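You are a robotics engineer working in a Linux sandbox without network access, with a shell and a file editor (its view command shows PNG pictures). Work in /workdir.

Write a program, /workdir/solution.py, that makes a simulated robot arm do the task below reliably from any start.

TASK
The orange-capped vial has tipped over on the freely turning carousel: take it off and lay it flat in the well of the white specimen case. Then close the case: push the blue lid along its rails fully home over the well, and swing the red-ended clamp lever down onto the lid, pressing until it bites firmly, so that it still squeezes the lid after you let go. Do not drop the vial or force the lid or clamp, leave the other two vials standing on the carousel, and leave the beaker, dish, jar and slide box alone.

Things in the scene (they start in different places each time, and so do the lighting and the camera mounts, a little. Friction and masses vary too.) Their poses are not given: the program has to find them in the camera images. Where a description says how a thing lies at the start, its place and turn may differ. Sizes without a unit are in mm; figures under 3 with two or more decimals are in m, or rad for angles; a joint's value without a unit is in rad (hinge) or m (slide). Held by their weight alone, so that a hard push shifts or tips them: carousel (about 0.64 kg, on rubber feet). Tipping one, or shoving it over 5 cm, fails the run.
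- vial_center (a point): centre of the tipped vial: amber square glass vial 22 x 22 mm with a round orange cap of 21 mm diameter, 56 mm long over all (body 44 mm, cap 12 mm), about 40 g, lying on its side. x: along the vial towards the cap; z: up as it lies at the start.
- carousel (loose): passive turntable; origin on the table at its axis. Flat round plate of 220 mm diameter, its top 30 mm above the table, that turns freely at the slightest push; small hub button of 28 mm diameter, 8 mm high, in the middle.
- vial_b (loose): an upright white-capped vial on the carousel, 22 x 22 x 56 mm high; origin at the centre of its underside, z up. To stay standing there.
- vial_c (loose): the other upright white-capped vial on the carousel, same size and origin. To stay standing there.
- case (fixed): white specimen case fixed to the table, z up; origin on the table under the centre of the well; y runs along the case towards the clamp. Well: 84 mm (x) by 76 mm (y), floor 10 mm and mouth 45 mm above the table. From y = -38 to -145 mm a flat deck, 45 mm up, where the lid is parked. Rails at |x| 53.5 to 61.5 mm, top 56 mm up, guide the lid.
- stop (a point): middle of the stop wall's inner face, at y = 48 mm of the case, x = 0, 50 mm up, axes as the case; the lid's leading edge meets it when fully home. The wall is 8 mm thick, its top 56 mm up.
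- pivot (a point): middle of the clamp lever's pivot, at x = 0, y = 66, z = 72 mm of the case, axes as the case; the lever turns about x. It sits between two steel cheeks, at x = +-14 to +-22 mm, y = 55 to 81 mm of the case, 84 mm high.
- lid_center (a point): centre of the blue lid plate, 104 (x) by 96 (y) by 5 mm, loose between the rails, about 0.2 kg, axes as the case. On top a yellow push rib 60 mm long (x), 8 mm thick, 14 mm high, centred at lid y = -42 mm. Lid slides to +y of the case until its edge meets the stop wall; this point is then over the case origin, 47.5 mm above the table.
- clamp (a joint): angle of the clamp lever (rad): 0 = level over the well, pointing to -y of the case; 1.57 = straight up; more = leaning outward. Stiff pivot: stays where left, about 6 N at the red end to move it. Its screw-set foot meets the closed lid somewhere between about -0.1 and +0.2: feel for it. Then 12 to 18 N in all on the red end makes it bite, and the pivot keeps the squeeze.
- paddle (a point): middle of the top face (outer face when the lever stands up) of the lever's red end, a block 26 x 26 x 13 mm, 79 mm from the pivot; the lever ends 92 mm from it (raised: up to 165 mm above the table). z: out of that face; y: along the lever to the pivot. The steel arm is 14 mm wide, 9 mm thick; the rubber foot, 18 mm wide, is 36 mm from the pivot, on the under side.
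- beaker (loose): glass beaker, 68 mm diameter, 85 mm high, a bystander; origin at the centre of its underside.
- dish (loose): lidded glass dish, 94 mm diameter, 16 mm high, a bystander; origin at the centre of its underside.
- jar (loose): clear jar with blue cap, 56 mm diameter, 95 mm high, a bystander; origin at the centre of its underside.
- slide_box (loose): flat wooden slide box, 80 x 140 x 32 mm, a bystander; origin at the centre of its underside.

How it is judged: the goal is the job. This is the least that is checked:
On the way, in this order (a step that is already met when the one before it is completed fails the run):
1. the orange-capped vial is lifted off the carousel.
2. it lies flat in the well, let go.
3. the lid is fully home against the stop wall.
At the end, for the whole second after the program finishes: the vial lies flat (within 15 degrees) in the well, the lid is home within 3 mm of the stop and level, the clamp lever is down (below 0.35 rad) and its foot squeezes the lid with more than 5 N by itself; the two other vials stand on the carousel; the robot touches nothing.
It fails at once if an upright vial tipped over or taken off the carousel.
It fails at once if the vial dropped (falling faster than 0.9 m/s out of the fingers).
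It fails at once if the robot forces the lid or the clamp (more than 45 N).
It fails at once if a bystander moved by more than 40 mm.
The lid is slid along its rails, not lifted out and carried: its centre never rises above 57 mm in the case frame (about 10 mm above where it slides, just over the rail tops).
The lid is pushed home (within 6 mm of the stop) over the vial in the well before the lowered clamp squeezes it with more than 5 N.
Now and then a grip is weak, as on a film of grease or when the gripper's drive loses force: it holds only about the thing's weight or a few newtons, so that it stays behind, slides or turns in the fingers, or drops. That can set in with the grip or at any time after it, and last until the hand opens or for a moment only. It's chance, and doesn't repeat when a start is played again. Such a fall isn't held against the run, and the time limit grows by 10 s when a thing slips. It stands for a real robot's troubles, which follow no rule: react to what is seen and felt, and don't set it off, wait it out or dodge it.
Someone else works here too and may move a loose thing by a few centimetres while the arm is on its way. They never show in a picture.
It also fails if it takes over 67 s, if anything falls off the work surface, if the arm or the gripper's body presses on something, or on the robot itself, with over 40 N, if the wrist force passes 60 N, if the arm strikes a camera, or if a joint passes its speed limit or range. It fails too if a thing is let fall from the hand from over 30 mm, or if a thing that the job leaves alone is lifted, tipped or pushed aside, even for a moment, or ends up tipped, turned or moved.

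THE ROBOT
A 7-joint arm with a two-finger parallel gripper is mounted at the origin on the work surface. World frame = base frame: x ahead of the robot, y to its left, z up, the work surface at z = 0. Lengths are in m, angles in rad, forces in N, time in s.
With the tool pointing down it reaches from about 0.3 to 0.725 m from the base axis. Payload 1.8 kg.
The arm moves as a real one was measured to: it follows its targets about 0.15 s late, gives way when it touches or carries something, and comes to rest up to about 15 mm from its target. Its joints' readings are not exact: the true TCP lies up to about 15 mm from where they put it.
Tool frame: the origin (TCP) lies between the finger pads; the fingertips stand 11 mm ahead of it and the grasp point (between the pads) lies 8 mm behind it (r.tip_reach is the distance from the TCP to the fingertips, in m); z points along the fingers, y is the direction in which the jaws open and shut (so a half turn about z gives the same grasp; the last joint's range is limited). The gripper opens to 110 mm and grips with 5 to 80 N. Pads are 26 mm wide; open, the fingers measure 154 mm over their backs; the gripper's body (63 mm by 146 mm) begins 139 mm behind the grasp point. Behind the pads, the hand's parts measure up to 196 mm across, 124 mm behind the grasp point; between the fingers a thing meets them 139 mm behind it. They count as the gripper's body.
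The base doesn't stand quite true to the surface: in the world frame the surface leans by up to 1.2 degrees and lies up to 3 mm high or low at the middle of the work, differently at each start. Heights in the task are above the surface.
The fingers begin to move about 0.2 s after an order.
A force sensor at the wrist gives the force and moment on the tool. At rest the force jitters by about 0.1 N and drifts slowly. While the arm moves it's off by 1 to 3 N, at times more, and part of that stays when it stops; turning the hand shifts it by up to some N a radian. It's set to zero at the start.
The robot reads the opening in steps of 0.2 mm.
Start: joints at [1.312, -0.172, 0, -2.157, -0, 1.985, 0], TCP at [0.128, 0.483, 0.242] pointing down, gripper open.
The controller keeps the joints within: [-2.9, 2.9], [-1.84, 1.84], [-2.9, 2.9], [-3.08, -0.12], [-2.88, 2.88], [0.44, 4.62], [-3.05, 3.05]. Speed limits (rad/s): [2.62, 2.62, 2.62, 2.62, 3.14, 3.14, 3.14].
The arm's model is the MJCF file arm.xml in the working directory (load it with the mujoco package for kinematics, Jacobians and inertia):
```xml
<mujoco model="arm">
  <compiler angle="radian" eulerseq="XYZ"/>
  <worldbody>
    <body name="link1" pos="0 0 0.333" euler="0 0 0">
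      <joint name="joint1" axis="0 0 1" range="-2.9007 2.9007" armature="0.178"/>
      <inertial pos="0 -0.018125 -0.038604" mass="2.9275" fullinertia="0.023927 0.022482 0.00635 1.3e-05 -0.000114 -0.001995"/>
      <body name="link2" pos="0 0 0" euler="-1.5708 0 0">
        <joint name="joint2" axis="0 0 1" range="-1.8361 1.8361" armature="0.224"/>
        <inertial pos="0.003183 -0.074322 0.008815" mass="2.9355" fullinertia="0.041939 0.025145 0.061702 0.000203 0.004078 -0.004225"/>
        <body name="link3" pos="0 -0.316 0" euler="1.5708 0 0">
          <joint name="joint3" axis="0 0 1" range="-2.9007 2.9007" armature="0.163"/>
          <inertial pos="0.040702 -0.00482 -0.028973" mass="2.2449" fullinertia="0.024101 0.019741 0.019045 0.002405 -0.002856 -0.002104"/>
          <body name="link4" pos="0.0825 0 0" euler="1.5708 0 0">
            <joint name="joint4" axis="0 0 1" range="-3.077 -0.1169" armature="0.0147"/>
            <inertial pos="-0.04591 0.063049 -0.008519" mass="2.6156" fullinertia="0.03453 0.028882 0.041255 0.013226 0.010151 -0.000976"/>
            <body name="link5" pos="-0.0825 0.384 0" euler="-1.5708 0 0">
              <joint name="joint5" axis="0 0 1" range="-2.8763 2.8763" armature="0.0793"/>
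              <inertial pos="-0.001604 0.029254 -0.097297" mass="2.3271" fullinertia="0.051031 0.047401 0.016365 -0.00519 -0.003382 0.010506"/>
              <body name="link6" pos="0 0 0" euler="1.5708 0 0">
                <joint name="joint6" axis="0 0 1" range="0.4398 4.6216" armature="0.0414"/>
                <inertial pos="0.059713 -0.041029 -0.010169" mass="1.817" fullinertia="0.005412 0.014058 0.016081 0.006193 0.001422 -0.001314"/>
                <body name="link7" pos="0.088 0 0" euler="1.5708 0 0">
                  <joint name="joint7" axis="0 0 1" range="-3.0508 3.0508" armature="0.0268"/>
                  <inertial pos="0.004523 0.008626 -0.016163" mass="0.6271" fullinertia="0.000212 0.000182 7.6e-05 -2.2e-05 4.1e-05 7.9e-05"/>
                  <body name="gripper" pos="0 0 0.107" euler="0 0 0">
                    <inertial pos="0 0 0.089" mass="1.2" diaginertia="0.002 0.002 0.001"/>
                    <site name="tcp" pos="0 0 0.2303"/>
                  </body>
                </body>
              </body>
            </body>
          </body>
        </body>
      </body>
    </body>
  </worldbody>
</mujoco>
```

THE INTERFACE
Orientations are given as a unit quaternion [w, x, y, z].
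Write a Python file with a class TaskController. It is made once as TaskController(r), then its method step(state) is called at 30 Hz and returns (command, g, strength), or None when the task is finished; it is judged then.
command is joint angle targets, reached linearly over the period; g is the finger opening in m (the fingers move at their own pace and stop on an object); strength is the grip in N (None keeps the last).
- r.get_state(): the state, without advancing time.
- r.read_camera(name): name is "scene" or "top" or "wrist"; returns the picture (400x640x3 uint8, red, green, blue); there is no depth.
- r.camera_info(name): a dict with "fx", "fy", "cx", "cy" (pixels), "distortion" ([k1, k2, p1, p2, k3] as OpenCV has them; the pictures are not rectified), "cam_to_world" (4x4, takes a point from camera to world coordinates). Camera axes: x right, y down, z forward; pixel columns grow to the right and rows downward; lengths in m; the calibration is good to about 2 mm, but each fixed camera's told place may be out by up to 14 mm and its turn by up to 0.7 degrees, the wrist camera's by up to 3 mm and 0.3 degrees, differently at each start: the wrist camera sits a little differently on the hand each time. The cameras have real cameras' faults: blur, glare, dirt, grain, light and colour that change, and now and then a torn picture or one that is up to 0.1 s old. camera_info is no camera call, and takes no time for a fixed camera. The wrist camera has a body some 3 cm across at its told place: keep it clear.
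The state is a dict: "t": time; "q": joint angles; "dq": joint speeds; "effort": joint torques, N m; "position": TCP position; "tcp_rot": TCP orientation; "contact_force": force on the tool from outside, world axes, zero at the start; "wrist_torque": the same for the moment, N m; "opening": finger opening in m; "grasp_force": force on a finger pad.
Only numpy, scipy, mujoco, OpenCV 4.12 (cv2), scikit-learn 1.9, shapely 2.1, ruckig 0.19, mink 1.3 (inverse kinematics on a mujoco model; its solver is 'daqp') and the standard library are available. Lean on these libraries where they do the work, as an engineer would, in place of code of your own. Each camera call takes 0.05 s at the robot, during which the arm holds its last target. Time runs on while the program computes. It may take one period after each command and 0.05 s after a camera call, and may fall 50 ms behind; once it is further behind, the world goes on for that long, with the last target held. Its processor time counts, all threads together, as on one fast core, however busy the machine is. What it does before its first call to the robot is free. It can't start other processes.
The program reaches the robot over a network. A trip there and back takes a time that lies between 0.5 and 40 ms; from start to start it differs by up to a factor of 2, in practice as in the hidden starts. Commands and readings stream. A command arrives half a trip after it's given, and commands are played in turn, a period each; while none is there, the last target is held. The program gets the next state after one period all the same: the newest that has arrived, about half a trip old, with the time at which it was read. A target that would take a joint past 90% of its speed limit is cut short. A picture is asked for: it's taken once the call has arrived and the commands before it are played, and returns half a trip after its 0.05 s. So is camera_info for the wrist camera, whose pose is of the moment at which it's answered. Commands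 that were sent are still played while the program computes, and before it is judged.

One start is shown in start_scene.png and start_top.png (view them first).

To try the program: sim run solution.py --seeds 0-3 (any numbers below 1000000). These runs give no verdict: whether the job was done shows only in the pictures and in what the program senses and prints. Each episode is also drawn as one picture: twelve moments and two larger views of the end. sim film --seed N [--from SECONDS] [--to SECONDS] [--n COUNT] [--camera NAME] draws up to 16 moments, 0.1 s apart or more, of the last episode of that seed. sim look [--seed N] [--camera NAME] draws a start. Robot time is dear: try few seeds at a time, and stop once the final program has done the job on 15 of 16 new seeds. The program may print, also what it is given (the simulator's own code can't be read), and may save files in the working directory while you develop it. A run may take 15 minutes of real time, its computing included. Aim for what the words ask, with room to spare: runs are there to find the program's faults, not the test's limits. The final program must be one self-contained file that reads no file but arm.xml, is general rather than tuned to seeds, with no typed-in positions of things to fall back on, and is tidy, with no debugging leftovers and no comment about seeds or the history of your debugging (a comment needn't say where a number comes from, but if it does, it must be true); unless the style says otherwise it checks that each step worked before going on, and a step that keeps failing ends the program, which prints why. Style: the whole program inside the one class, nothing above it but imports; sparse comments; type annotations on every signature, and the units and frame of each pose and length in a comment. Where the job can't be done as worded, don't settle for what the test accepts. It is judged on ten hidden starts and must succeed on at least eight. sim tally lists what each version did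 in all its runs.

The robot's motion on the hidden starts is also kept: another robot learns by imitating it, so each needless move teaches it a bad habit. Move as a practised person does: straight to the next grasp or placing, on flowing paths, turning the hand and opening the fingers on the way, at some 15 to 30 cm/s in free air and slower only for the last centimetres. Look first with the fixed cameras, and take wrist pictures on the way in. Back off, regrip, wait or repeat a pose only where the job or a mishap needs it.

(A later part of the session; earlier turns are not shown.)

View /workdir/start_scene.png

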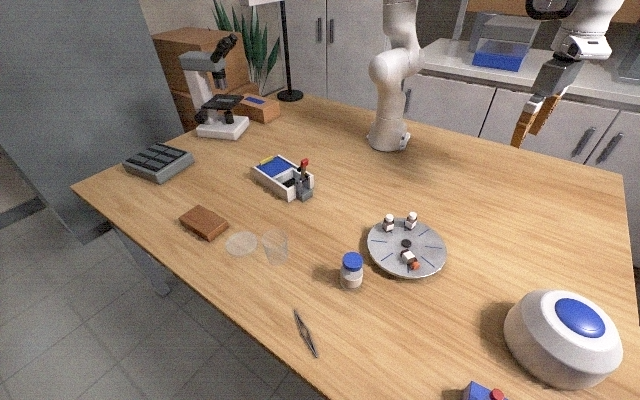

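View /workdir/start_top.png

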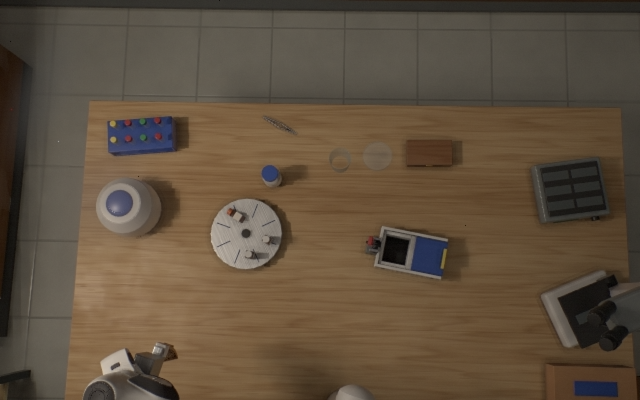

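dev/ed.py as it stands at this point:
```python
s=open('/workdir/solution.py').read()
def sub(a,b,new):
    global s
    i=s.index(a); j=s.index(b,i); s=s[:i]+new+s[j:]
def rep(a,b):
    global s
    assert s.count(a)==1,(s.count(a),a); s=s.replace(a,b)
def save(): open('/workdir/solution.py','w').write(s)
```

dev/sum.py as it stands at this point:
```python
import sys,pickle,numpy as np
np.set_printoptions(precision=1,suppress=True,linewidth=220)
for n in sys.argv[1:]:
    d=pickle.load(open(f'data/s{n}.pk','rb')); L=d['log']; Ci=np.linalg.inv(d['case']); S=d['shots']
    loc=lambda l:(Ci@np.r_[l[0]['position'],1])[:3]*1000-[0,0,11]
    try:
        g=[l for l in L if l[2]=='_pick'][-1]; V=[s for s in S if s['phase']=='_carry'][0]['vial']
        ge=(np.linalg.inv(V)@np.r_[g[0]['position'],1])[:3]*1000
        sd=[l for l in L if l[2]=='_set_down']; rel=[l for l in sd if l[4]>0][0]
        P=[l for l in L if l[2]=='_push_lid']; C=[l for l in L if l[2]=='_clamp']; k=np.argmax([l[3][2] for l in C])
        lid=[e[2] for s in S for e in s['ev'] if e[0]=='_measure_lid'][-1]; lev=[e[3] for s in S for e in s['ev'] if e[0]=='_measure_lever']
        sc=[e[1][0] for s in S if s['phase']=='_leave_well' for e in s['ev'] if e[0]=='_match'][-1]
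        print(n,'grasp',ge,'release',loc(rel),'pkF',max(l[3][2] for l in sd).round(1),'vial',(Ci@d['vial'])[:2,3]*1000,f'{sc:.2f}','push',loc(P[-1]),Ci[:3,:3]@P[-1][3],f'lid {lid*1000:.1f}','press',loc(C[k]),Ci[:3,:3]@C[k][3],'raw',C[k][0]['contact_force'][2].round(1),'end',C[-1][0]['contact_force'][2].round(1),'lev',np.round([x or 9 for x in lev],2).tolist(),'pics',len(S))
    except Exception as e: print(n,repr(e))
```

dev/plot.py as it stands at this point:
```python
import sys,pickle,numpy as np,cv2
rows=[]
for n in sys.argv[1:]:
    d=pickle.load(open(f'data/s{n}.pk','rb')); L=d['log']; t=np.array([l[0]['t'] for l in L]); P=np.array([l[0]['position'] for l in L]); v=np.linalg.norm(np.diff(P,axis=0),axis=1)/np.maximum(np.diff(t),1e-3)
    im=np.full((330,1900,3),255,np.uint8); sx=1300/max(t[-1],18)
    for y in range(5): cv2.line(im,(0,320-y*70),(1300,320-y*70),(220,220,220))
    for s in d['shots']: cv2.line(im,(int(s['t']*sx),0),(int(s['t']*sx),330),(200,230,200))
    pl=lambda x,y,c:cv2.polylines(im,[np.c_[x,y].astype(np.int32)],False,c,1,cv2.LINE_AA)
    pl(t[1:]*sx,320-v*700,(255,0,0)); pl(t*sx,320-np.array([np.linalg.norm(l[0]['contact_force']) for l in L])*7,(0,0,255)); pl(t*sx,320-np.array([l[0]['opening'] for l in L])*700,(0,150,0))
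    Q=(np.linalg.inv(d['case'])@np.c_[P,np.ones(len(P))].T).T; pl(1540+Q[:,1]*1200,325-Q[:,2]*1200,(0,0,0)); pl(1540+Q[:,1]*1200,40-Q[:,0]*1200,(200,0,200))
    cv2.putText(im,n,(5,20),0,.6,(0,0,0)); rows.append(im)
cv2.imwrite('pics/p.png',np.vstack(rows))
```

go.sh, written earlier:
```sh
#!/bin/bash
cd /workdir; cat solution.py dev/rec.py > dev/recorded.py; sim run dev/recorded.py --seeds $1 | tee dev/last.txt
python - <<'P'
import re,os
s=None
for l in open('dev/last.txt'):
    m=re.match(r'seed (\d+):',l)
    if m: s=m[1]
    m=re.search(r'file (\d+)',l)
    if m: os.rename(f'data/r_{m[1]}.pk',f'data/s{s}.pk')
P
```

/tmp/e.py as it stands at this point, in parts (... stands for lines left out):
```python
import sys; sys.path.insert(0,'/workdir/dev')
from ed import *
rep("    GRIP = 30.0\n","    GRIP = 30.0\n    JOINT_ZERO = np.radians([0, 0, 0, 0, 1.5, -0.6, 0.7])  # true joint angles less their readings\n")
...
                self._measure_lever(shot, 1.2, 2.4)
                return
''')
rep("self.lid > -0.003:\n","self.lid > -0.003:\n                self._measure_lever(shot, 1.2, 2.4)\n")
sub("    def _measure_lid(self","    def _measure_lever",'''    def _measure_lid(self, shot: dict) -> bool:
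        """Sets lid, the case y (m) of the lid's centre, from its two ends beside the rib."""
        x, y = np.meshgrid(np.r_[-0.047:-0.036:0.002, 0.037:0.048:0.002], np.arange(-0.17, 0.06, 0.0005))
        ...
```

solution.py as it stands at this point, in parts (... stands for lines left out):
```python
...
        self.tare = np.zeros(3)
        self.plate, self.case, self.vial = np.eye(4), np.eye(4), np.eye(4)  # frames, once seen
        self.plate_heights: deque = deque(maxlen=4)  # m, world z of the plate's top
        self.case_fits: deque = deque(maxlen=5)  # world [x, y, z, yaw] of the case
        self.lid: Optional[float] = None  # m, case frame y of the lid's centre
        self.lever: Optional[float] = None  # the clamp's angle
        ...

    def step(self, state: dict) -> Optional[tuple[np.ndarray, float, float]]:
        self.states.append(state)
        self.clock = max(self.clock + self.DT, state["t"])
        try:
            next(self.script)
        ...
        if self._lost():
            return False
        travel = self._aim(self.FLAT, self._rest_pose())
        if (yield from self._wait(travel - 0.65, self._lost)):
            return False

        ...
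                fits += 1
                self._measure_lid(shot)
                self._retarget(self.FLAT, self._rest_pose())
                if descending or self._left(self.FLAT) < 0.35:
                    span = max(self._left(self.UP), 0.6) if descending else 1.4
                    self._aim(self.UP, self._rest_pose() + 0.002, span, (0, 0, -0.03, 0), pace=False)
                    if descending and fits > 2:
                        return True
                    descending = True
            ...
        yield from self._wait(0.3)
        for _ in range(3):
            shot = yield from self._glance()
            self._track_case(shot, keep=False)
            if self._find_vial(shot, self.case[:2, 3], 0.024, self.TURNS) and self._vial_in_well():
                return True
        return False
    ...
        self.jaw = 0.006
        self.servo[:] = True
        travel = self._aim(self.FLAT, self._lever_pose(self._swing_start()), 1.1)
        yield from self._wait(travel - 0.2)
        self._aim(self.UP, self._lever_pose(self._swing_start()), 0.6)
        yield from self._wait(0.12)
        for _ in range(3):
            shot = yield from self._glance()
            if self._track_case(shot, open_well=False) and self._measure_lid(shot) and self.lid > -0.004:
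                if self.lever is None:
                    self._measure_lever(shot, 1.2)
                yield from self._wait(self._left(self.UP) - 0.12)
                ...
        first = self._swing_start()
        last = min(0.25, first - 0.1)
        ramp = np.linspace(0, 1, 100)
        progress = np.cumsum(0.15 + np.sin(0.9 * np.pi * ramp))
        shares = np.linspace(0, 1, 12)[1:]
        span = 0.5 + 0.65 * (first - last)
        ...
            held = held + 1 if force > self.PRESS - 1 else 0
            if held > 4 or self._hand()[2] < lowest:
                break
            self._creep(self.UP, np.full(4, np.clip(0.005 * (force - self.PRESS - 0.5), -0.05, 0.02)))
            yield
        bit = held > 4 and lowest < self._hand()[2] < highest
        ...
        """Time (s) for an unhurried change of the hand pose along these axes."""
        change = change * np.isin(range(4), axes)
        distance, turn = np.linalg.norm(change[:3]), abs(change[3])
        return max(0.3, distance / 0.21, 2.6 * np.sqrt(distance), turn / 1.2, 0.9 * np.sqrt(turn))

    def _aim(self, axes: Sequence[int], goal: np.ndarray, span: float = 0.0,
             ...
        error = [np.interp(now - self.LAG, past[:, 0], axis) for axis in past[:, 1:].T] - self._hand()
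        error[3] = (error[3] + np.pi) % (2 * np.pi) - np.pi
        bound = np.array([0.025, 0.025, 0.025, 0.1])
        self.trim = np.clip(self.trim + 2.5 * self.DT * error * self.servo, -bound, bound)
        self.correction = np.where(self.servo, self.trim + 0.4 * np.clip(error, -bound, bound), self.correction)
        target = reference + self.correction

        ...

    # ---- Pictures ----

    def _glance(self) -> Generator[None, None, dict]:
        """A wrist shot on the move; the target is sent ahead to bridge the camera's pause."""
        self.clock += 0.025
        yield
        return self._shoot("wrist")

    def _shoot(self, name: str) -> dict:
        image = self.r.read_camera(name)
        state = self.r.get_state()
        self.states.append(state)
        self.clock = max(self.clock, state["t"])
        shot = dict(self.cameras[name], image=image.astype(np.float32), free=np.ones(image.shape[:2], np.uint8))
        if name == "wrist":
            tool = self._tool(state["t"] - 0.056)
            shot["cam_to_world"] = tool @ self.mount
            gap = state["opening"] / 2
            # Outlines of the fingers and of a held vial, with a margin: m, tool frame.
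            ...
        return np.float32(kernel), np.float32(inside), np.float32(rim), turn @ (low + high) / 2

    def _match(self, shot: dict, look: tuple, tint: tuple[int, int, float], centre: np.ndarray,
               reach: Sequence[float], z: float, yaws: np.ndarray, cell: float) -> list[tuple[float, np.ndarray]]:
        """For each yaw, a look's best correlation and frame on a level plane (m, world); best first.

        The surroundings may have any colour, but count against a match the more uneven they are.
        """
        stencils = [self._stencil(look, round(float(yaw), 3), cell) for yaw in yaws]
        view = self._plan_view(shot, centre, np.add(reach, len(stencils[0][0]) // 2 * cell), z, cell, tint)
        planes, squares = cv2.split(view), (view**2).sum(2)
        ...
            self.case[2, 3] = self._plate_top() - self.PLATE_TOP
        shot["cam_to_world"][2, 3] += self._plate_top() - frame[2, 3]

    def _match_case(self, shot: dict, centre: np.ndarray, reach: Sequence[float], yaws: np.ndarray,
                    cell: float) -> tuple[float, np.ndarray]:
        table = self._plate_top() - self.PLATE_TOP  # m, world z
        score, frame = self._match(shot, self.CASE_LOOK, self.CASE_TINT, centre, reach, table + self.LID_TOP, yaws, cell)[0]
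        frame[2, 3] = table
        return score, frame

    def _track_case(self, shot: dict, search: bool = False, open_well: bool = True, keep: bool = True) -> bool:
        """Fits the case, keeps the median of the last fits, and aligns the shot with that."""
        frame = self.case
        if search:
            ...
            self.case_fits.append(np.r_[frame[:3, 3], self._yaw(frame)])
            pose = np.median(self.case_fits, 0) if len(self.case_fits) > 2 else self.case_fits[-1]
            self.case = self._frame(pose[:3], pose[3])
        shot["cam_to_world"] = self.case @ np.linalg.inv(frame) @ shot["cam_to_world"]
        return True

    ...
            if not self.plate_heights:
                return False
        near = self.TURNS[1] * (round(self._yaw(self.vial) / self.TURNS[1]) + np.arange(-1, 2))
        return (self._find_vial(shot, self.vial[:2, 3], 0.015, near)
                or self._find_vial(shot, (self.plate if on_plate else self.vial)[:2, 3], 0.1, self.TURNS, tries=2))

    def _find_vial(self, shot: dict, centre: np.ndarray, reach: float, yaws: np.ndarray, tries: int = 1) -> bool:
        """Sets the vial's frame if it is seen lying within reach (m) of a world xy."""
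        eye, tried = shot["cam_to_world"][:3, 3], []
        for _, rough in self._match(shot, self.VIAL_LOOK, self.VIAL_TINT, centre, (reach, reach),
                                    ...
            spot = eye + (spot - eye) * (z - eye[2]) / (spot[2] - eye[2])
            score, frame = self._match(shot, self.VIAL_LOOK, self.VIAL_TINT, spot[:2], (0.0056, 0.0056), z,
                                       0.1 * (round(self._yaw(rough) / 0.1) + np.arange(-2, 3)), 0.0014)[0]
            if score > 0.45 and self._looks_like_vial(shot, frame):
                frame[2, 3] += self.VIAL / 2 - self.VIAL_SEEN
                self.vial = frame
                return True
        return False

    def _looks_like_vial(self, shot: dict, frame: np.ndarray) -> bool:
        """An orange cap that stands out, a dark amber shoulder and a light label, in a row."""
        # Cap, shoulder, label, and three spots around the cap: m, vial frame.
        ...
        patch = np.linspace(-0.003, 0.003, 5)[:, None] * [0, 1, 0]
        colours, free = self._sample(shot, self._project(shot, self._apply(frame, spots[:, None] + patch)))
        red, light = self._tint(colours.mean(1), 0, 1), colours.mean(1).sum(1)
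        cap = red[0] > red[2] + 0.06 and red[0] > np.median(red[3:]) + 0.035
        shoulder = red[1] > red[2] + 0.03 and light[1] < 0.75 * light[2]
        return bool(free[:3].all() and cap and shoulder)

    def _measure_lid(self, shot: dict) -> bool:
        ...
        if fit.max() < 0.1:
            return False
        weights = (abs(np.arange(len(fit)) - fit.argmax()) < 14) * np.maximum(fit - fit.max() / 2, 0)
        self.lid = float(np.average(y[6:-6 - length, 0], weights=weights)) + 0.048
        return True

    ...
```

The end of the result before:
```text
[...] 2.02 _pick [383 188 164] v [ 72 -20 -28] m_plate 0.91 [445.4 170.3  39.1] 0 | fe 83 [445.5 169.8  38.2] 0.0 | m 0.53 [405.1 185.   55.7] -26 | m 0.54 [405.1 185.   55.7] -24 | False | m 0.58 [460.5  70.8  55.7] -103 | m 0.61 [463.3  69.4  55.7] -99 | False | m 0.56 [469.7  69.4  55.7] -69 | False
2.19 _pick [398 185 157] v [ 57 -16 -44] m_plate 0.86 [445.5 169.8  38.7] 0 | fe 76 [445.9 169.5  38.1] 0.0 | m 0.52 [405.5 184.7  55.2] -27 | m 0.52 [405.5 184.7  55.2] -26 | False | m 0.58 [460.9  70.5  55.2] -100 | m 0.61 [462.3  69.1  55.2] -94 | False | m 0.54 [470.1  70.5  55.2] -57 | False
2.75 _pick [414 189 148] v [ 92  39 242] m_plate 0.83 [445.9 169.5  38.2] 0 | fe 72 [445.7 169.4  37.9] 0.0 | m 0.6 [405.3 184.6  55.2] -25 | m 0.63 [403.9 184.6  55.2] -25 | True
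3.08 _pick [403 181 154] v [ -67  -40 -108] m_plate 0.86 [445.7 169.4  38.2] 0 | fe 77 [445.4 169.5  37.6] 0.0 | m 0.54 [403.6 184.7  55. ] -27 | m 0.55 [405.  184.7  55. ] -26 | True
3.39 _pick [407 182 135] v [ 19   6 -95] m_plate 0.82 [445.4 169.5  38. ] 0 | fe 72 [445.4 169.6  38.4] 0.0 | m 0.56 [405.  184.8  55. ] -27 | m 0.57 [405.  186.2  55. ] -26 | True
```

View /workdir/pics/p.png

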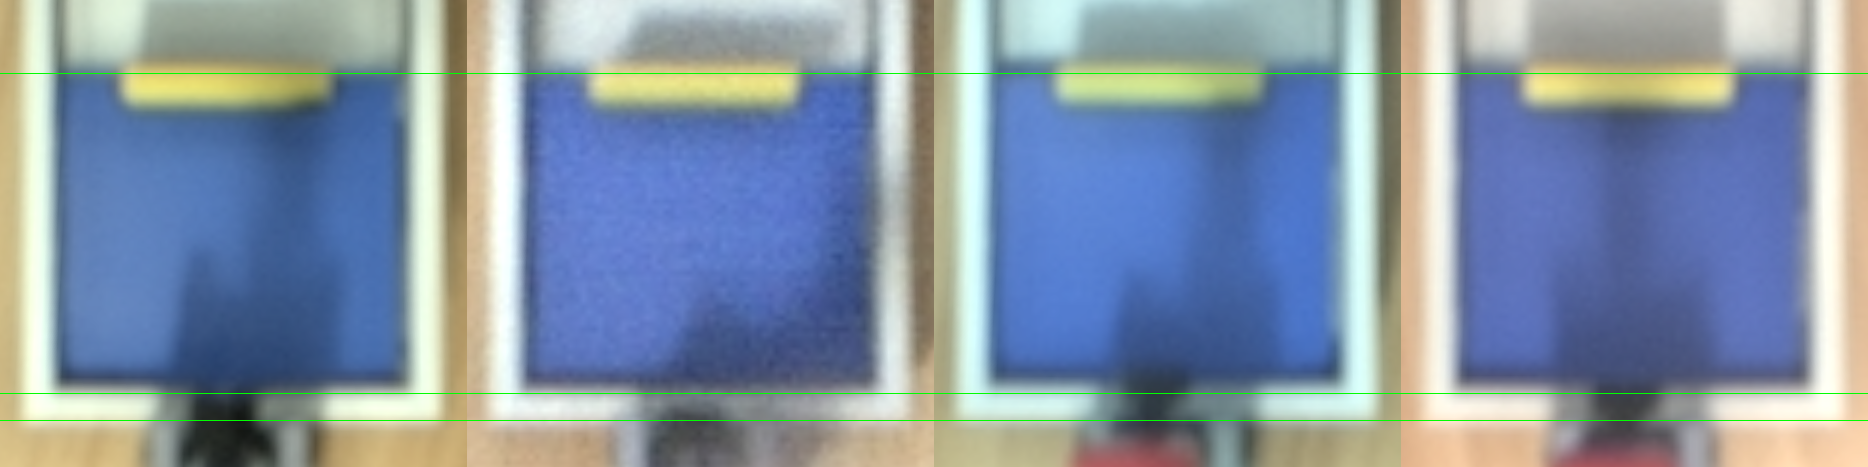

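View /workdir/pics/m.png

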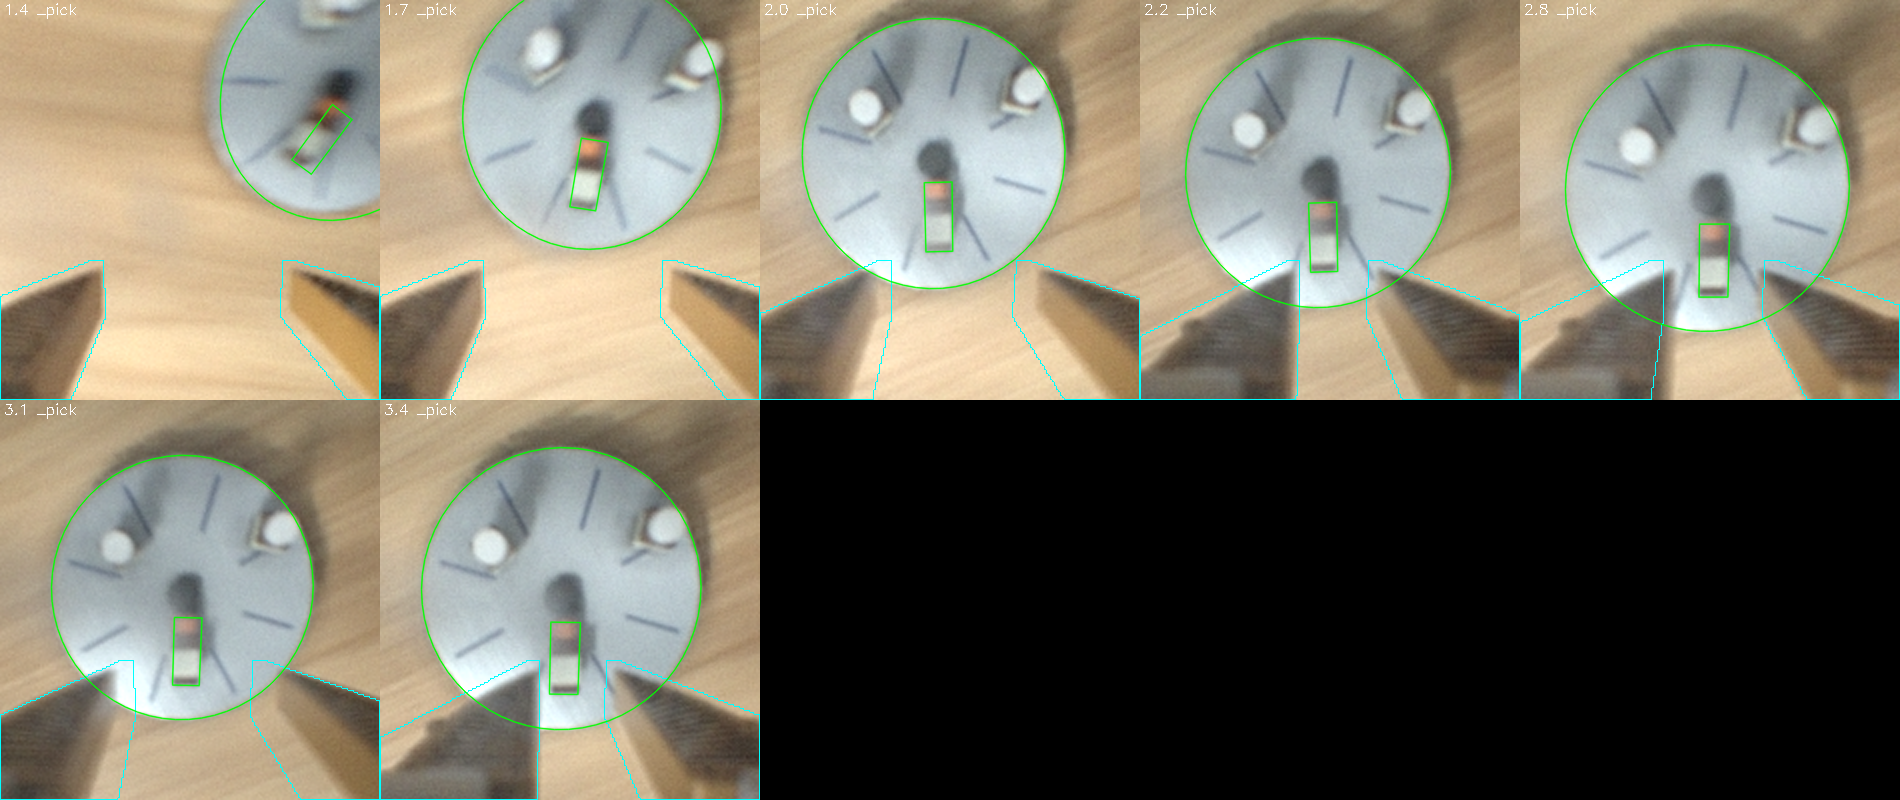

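```bash
cd /workdir; cat > /tmp/e.py <<'E'
import sys; sys.path.insert(0,'/workdir/dev')
from ed import *
rep('''self.clock = max(self.clock + self.DT, state["t"])''',"self.clock += self.DT")
rep("LAG = 0.2 ","LAG = 0.19 ")
sub("    def _glance(self)","    def _shoot",'''    def _glance(self) -> Generator[None, None, dict]:
        """A wrist shot on the move; the path skips ahead on both sides to bridge the camera's pause."""
        self.clock += 0.035
        yield
        shot = self._shoot("wrist")
        self.clock += 0.02
        return shot

''')
rep('''        self.clock = max(self.clock, state["t"])
''','''        self.sent.append(np.r_[state["t"] - 1e-3, self.sent[-1][1:]])
''')
rep('''        if name == "wrist":
            tool = self._tool(state["t"] - 0.056)
''','''        taken = state["t"] - 0.056
        tool = self._tool(taken)
        shot["velocity"] = (tool - self._tool(taken - 0.05))[:3, 3] / 0.05  # of the hand, m/s, world
        if name == "wrist":
''')
rep('''        self.trim = np.clip(self.trim + 2.5 * self.DT * error * self.servo, -bound, bound)
''','''        speed = np.linalg.norm(reference[:3] - past[max(len(past) - 7, 0), 1:4]) / self.LAG
        rate = 0.7 + 2.3 / (1 + (speed / 0.05) ** 2)  # 1/s; at speed the error is mostly lag
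        self.trim = np.clip(self.trim + rate * self.DT * error * self.servo, -bound, bound)
''')
rep("self.case_fits: deque = deque(maxlen=5)  # world [x, y, z, yaw] of the case","self.case_fits: deque = deque(maxlen=6)  # world [x, y, z, yaw] of the case, and their weights")
sub("        if keep:\n",'''        shot["cam_to_world"] = self.case @''','''        speeds = np.full(4, np.linalg.norm(shot["velocity"][:2]))
        speeds[2] = np.linalg.norm(shot["velocity"])
        self.case_fits.append((np.r_[frame[:3, 3], self._yaw(frame)], 1 / (0.04**2 + speeds**2) ** 2))
        poses, weights = zip(*self.case_fits)
        pose = np.average(poses, 0, weights)
        self.case = self._frame(pose[:3], pose[3])
''')
rep(", keep: bool = True","");rep("shot, keep=False","shot")
rep("keeps the median of the last fits, and aligns the shot with that","averages the fits in favour of those from a slow hand, and aligns the shot")
rep("self._wait(travel - 0.65, self._lost)","self._wait(travel - 0.85, self._lost)")
rep("if descending or self._left(self.FLAT) < 0.35:","if descending or fits > 1 and self._left(self.FLAT) < 0.52:")
rep("if descending and fits > 2:","if descending and self._left(self.UP) < 0.9:")
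rep("self.lid > -0.004:\n","self.lid > -0.003:\n")
rep("weights=weights)) + 0.048","weights=weights)) + 0.048")
rep('''            if self._track_case(shot, open_well=False) and self._measure_lid(shot) and self.lid > -0.003:
''','''            # The white stop wall bleeds over the lid's edge: a lid at home reads 2 to 4 mm short.
            if self._track_case(shot, open_well=False) and self._measure_lid(shot) and self.lid > -0.0055:
''')
rep('''        yield from self._wait(travel - 0.2)
        self._aim(self.UP, self._lever_pose(self._swing_start()), 0.6)
        yield from self._wait(0.12)
''','''        yield from self._wait(travel - 0.33)
        self._aim(self.UP, self._lever_pose(self._swing_start()), 0.7)
        yield from self._wait(0.22)
''')
rep("np.clip(0.005 * (force - self.PRESS - 0.5), -0.05, 0.02)","np.clip(0.004 * (force - self.PRESS - 0.5), -0.04, 0.02)")
rep("0.15 + np.sin(0.9 * np.pi * ramp)","0.15 + np.sin(0.93 * np.pi * ramp)")
rep("distance / 0.21","distance / 0.19")
rep('''self._find_vial(shot, self.vial[:2, 3], 0.015, near)
''','''self._find_vial(shot, self.vial[:2, 3], 0.012, near, doubt=0.4)
''')
rep("0.1, self.TURNS, tries=2)","0.1, self.TURNS, tries=4)")
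rep("self._find_vial(shot, self.case[:2, 3], 0.024, self.TURNS)","self._find_vial(shot, self.case[:2, 3], 0.021, self.TURNS, tries=2, doubt=0.6)")
rep('''yaws: np.ndarray, tries: int = 1) -> bool:
        """Sets the vial's frame if it is seen lying within reach (m) of a world xy."""''','''yaws: np.ndarray,
                   tries: int = 1, doubt: float = 1.0) -> bool:
        """Sets the vial's frame if it is seen lying within reach (m) of a world xy.

        Less doubt, where the vial is expected, lets fainter contrasts pass.
        """''')
rep("score > 0.45 and self._looks_like_vial(shot, frame)","score > 0.42 and self._looks_like_vial(shot, frame, doubt)")
rep("def _looks_like_vial(self, shot: dict, frame: np.ndarray)","def _looks_like_vial(self, shot: dict, frame: np.ndarray, doubt: float)")
sub("        cap = red[0] >","        return bool(free[:3]",'''        cap = min((red[0] - red[2]) / 0.06, (red[0] - np.median(red[3:])) / 0.035)
        shoulder = min((red[1] - red[2]) / 0.02, (1 - light[1] / (light[2] + 1)) / 0.22)
''')
rep("free[:3].all() and cap and shoulder","free[:3].all() and min(cap, shoulder) > doubt")
save()
E
python /tmp/e.py; cat > dev/touch.py <<'E'

_B2=TaskController
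class TaskController(_B2):
    def _grasp(s,goal):
        yield from s._wait(s._left(s.UP)+.4); print('settle err',((s._hand()-goal)*1000).round(1)); s._zero_force()
        while s._force()[2]<2.5:
            s._creep(s.UP,np.full(4,-.008)); yield
        z=s._hand()[2]; print('touch: true plate - est',round((z-.011-s._plate_top())*1000,1),np.round(s.plate_heights,4))
        yield from s._wait(s._aim(s.UP,goal)+.5)
        v=yield from super()._grasp(goal); s.cl=s._hand()[2]-z; return v
    def _leave_well(s):
        z=[l[0]['position'][2] for l in s.LOG if l[2]=='_set_down' and l[4]>0][0]
        print('true case - est',round((z-s.cl-.021-s.case[2,3])*1000,1),'clear',round(s.cl*1000,1))
        return (yield from super()._leave_well())
E
dev/go.sh 9-12 dev/touch.py; python dev/sum.py 9 10 11 12; python dev/plot.py 9 10 11 12
```

View /workdir/pics/p.png

```text
seed 9: ran (26.58 s, 0.33 s of it while the program computed)
  peaks : {'wrist_N': 46.47, 'joint_speed': 0.66}
    settle err [  1.1  -0.6  12.4 -11. ]
    touch: true plate - est 17.4 [0.0334 0.0332 0.0328 0.0334]
    settle err [-0.  -0.  -1.  16.1]
    touch: true plate - est 0.2 [0.0334 0.0326 0.0325 0.0315]
    true case - est -1.8 clear 4.5
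    Done: the vial is in the well, the lid is home and the clamp is pressed down.
    pick 4.7 FALSE, look_for_vial 6.0, pick 10.2, carry 13.9, set_down 15.3, leave_well 16.2, push_lid 18.6, go_behind_lever 20.4, clamp 24.8 file 1799222607987037327
seed 10: ran (20.34 s, 0.23 s of it while the program computed)
  peaks : {'wrist_N': 15.09, 'joint_speed': 0.59}
    settle err [ 0.2  1.3 -0.1 -4. ]
    touch: true plate - est 0.5 [0.0393 0.0378 0.0375]
    true case - est -1.1 clear 4.1
    Done: the vial is in the well, the lid is home and the clamp is pressed down.
    pick 5.4, carry 8.5, set_down 9.9, leave_well 10.8, push_lid 13.1, go_behind_lever 15.0, clamp 18.7 file 1799222599992885539
seed 11: ran (20.95 s, 0.2 s of it while the program computed)
  peaks : {'wrist_N': 15.29, 'joint_speed': 0.61}
    settle err [-0.3  0.6  1.5 -3. ]
    touch: true plate - est 2.5 [0.029  0.0286 0.0292 0.0281]
    true case - est 0.2 clear 1.6
    Done: the vial is in the well, the lid is home and the clamp is pressed down.
    pick 6.4, carry 9.5, set_down 10.9, leave_well 11.8, push_lid 14.0, go_behind_lever 15.9, clamp 19.4 file 1799222600252467895
seed 12: ran (20.84 s, 0.22 s of it while the program computed)
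  peaks : {'wrist_N': 14.47, 'joint_speed': 0.59}
    settle err [ 0.1  0.8  0.2 -4.4]
    touch: true plate - est -4.3 [0.0377 0.0359]
    true case - est -2.5 clear 9.0
    Done: the vial is in the well, the lid is home and the clamp is pressed down.
    pick 6.3, carry 8.9, set_down 10.2, leave_well 11.1, push_lid 13.5, go_behind_lever 15.4, clamp 19.3 file 1799222601152711899
4 run
9 grasp [ 0.7 -0.8  4.7] release [ 0.7 -0.5 13.5] pkF 8.1 vial [-1.4  0.2] 0.76 push [  1.  -55.6  52.9] [-0.5 -6.6  0.4] lid -1.7 press [ 0.4 -3.3 83.7] [-3.3 -0.8 14.7] raw 15.1 end 0.1 lev [1.94, 1.94, 1.94, 1.94] pics 20
10 grasp [-4.8  1.6  4.5] release [ 0.2 -4.5 13.8] pkF 7.0 vial [ 0.6 -2.9] 0.53 push [  1.  -60.1  52. ] [-0.8 -6.6  2. ] lid -3.0 press [ 1.2 -3.9 77.4] [-1.1 -3.4 15.1] raw 14.7 end 0.3 lev [1.72, -0.0] pics 11
11 grasp [-2.5  0.7  4. ] release [ 0.3 -2.  11.8] pkF 9.4 vial [-1.9  0.9] 0.69 push [  0.4 -61.1  51.6] [-0.3 -7.   1.4] lid -2.7 press [ 1.9 -2.5 82.2] [-2.  -3.3 14.6] raw 15.1 end 0.3 lev [1.68, 0.01] pics 12
12 grasp [-3.   0.   4.4] release [-0.1 -2.3 17.5] pkF 6.2 vial [-0.9  4.3] 0.63 push [  0.2 -55.9  51.8] [-1.4 -7.3  1. ] lid -2.3 press [ 2.3 -4.4 83.7] [ 0.7 -3.9 14.5] raw 14.5 end 0.7 lev [1.52, 0.04] pics 11
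```

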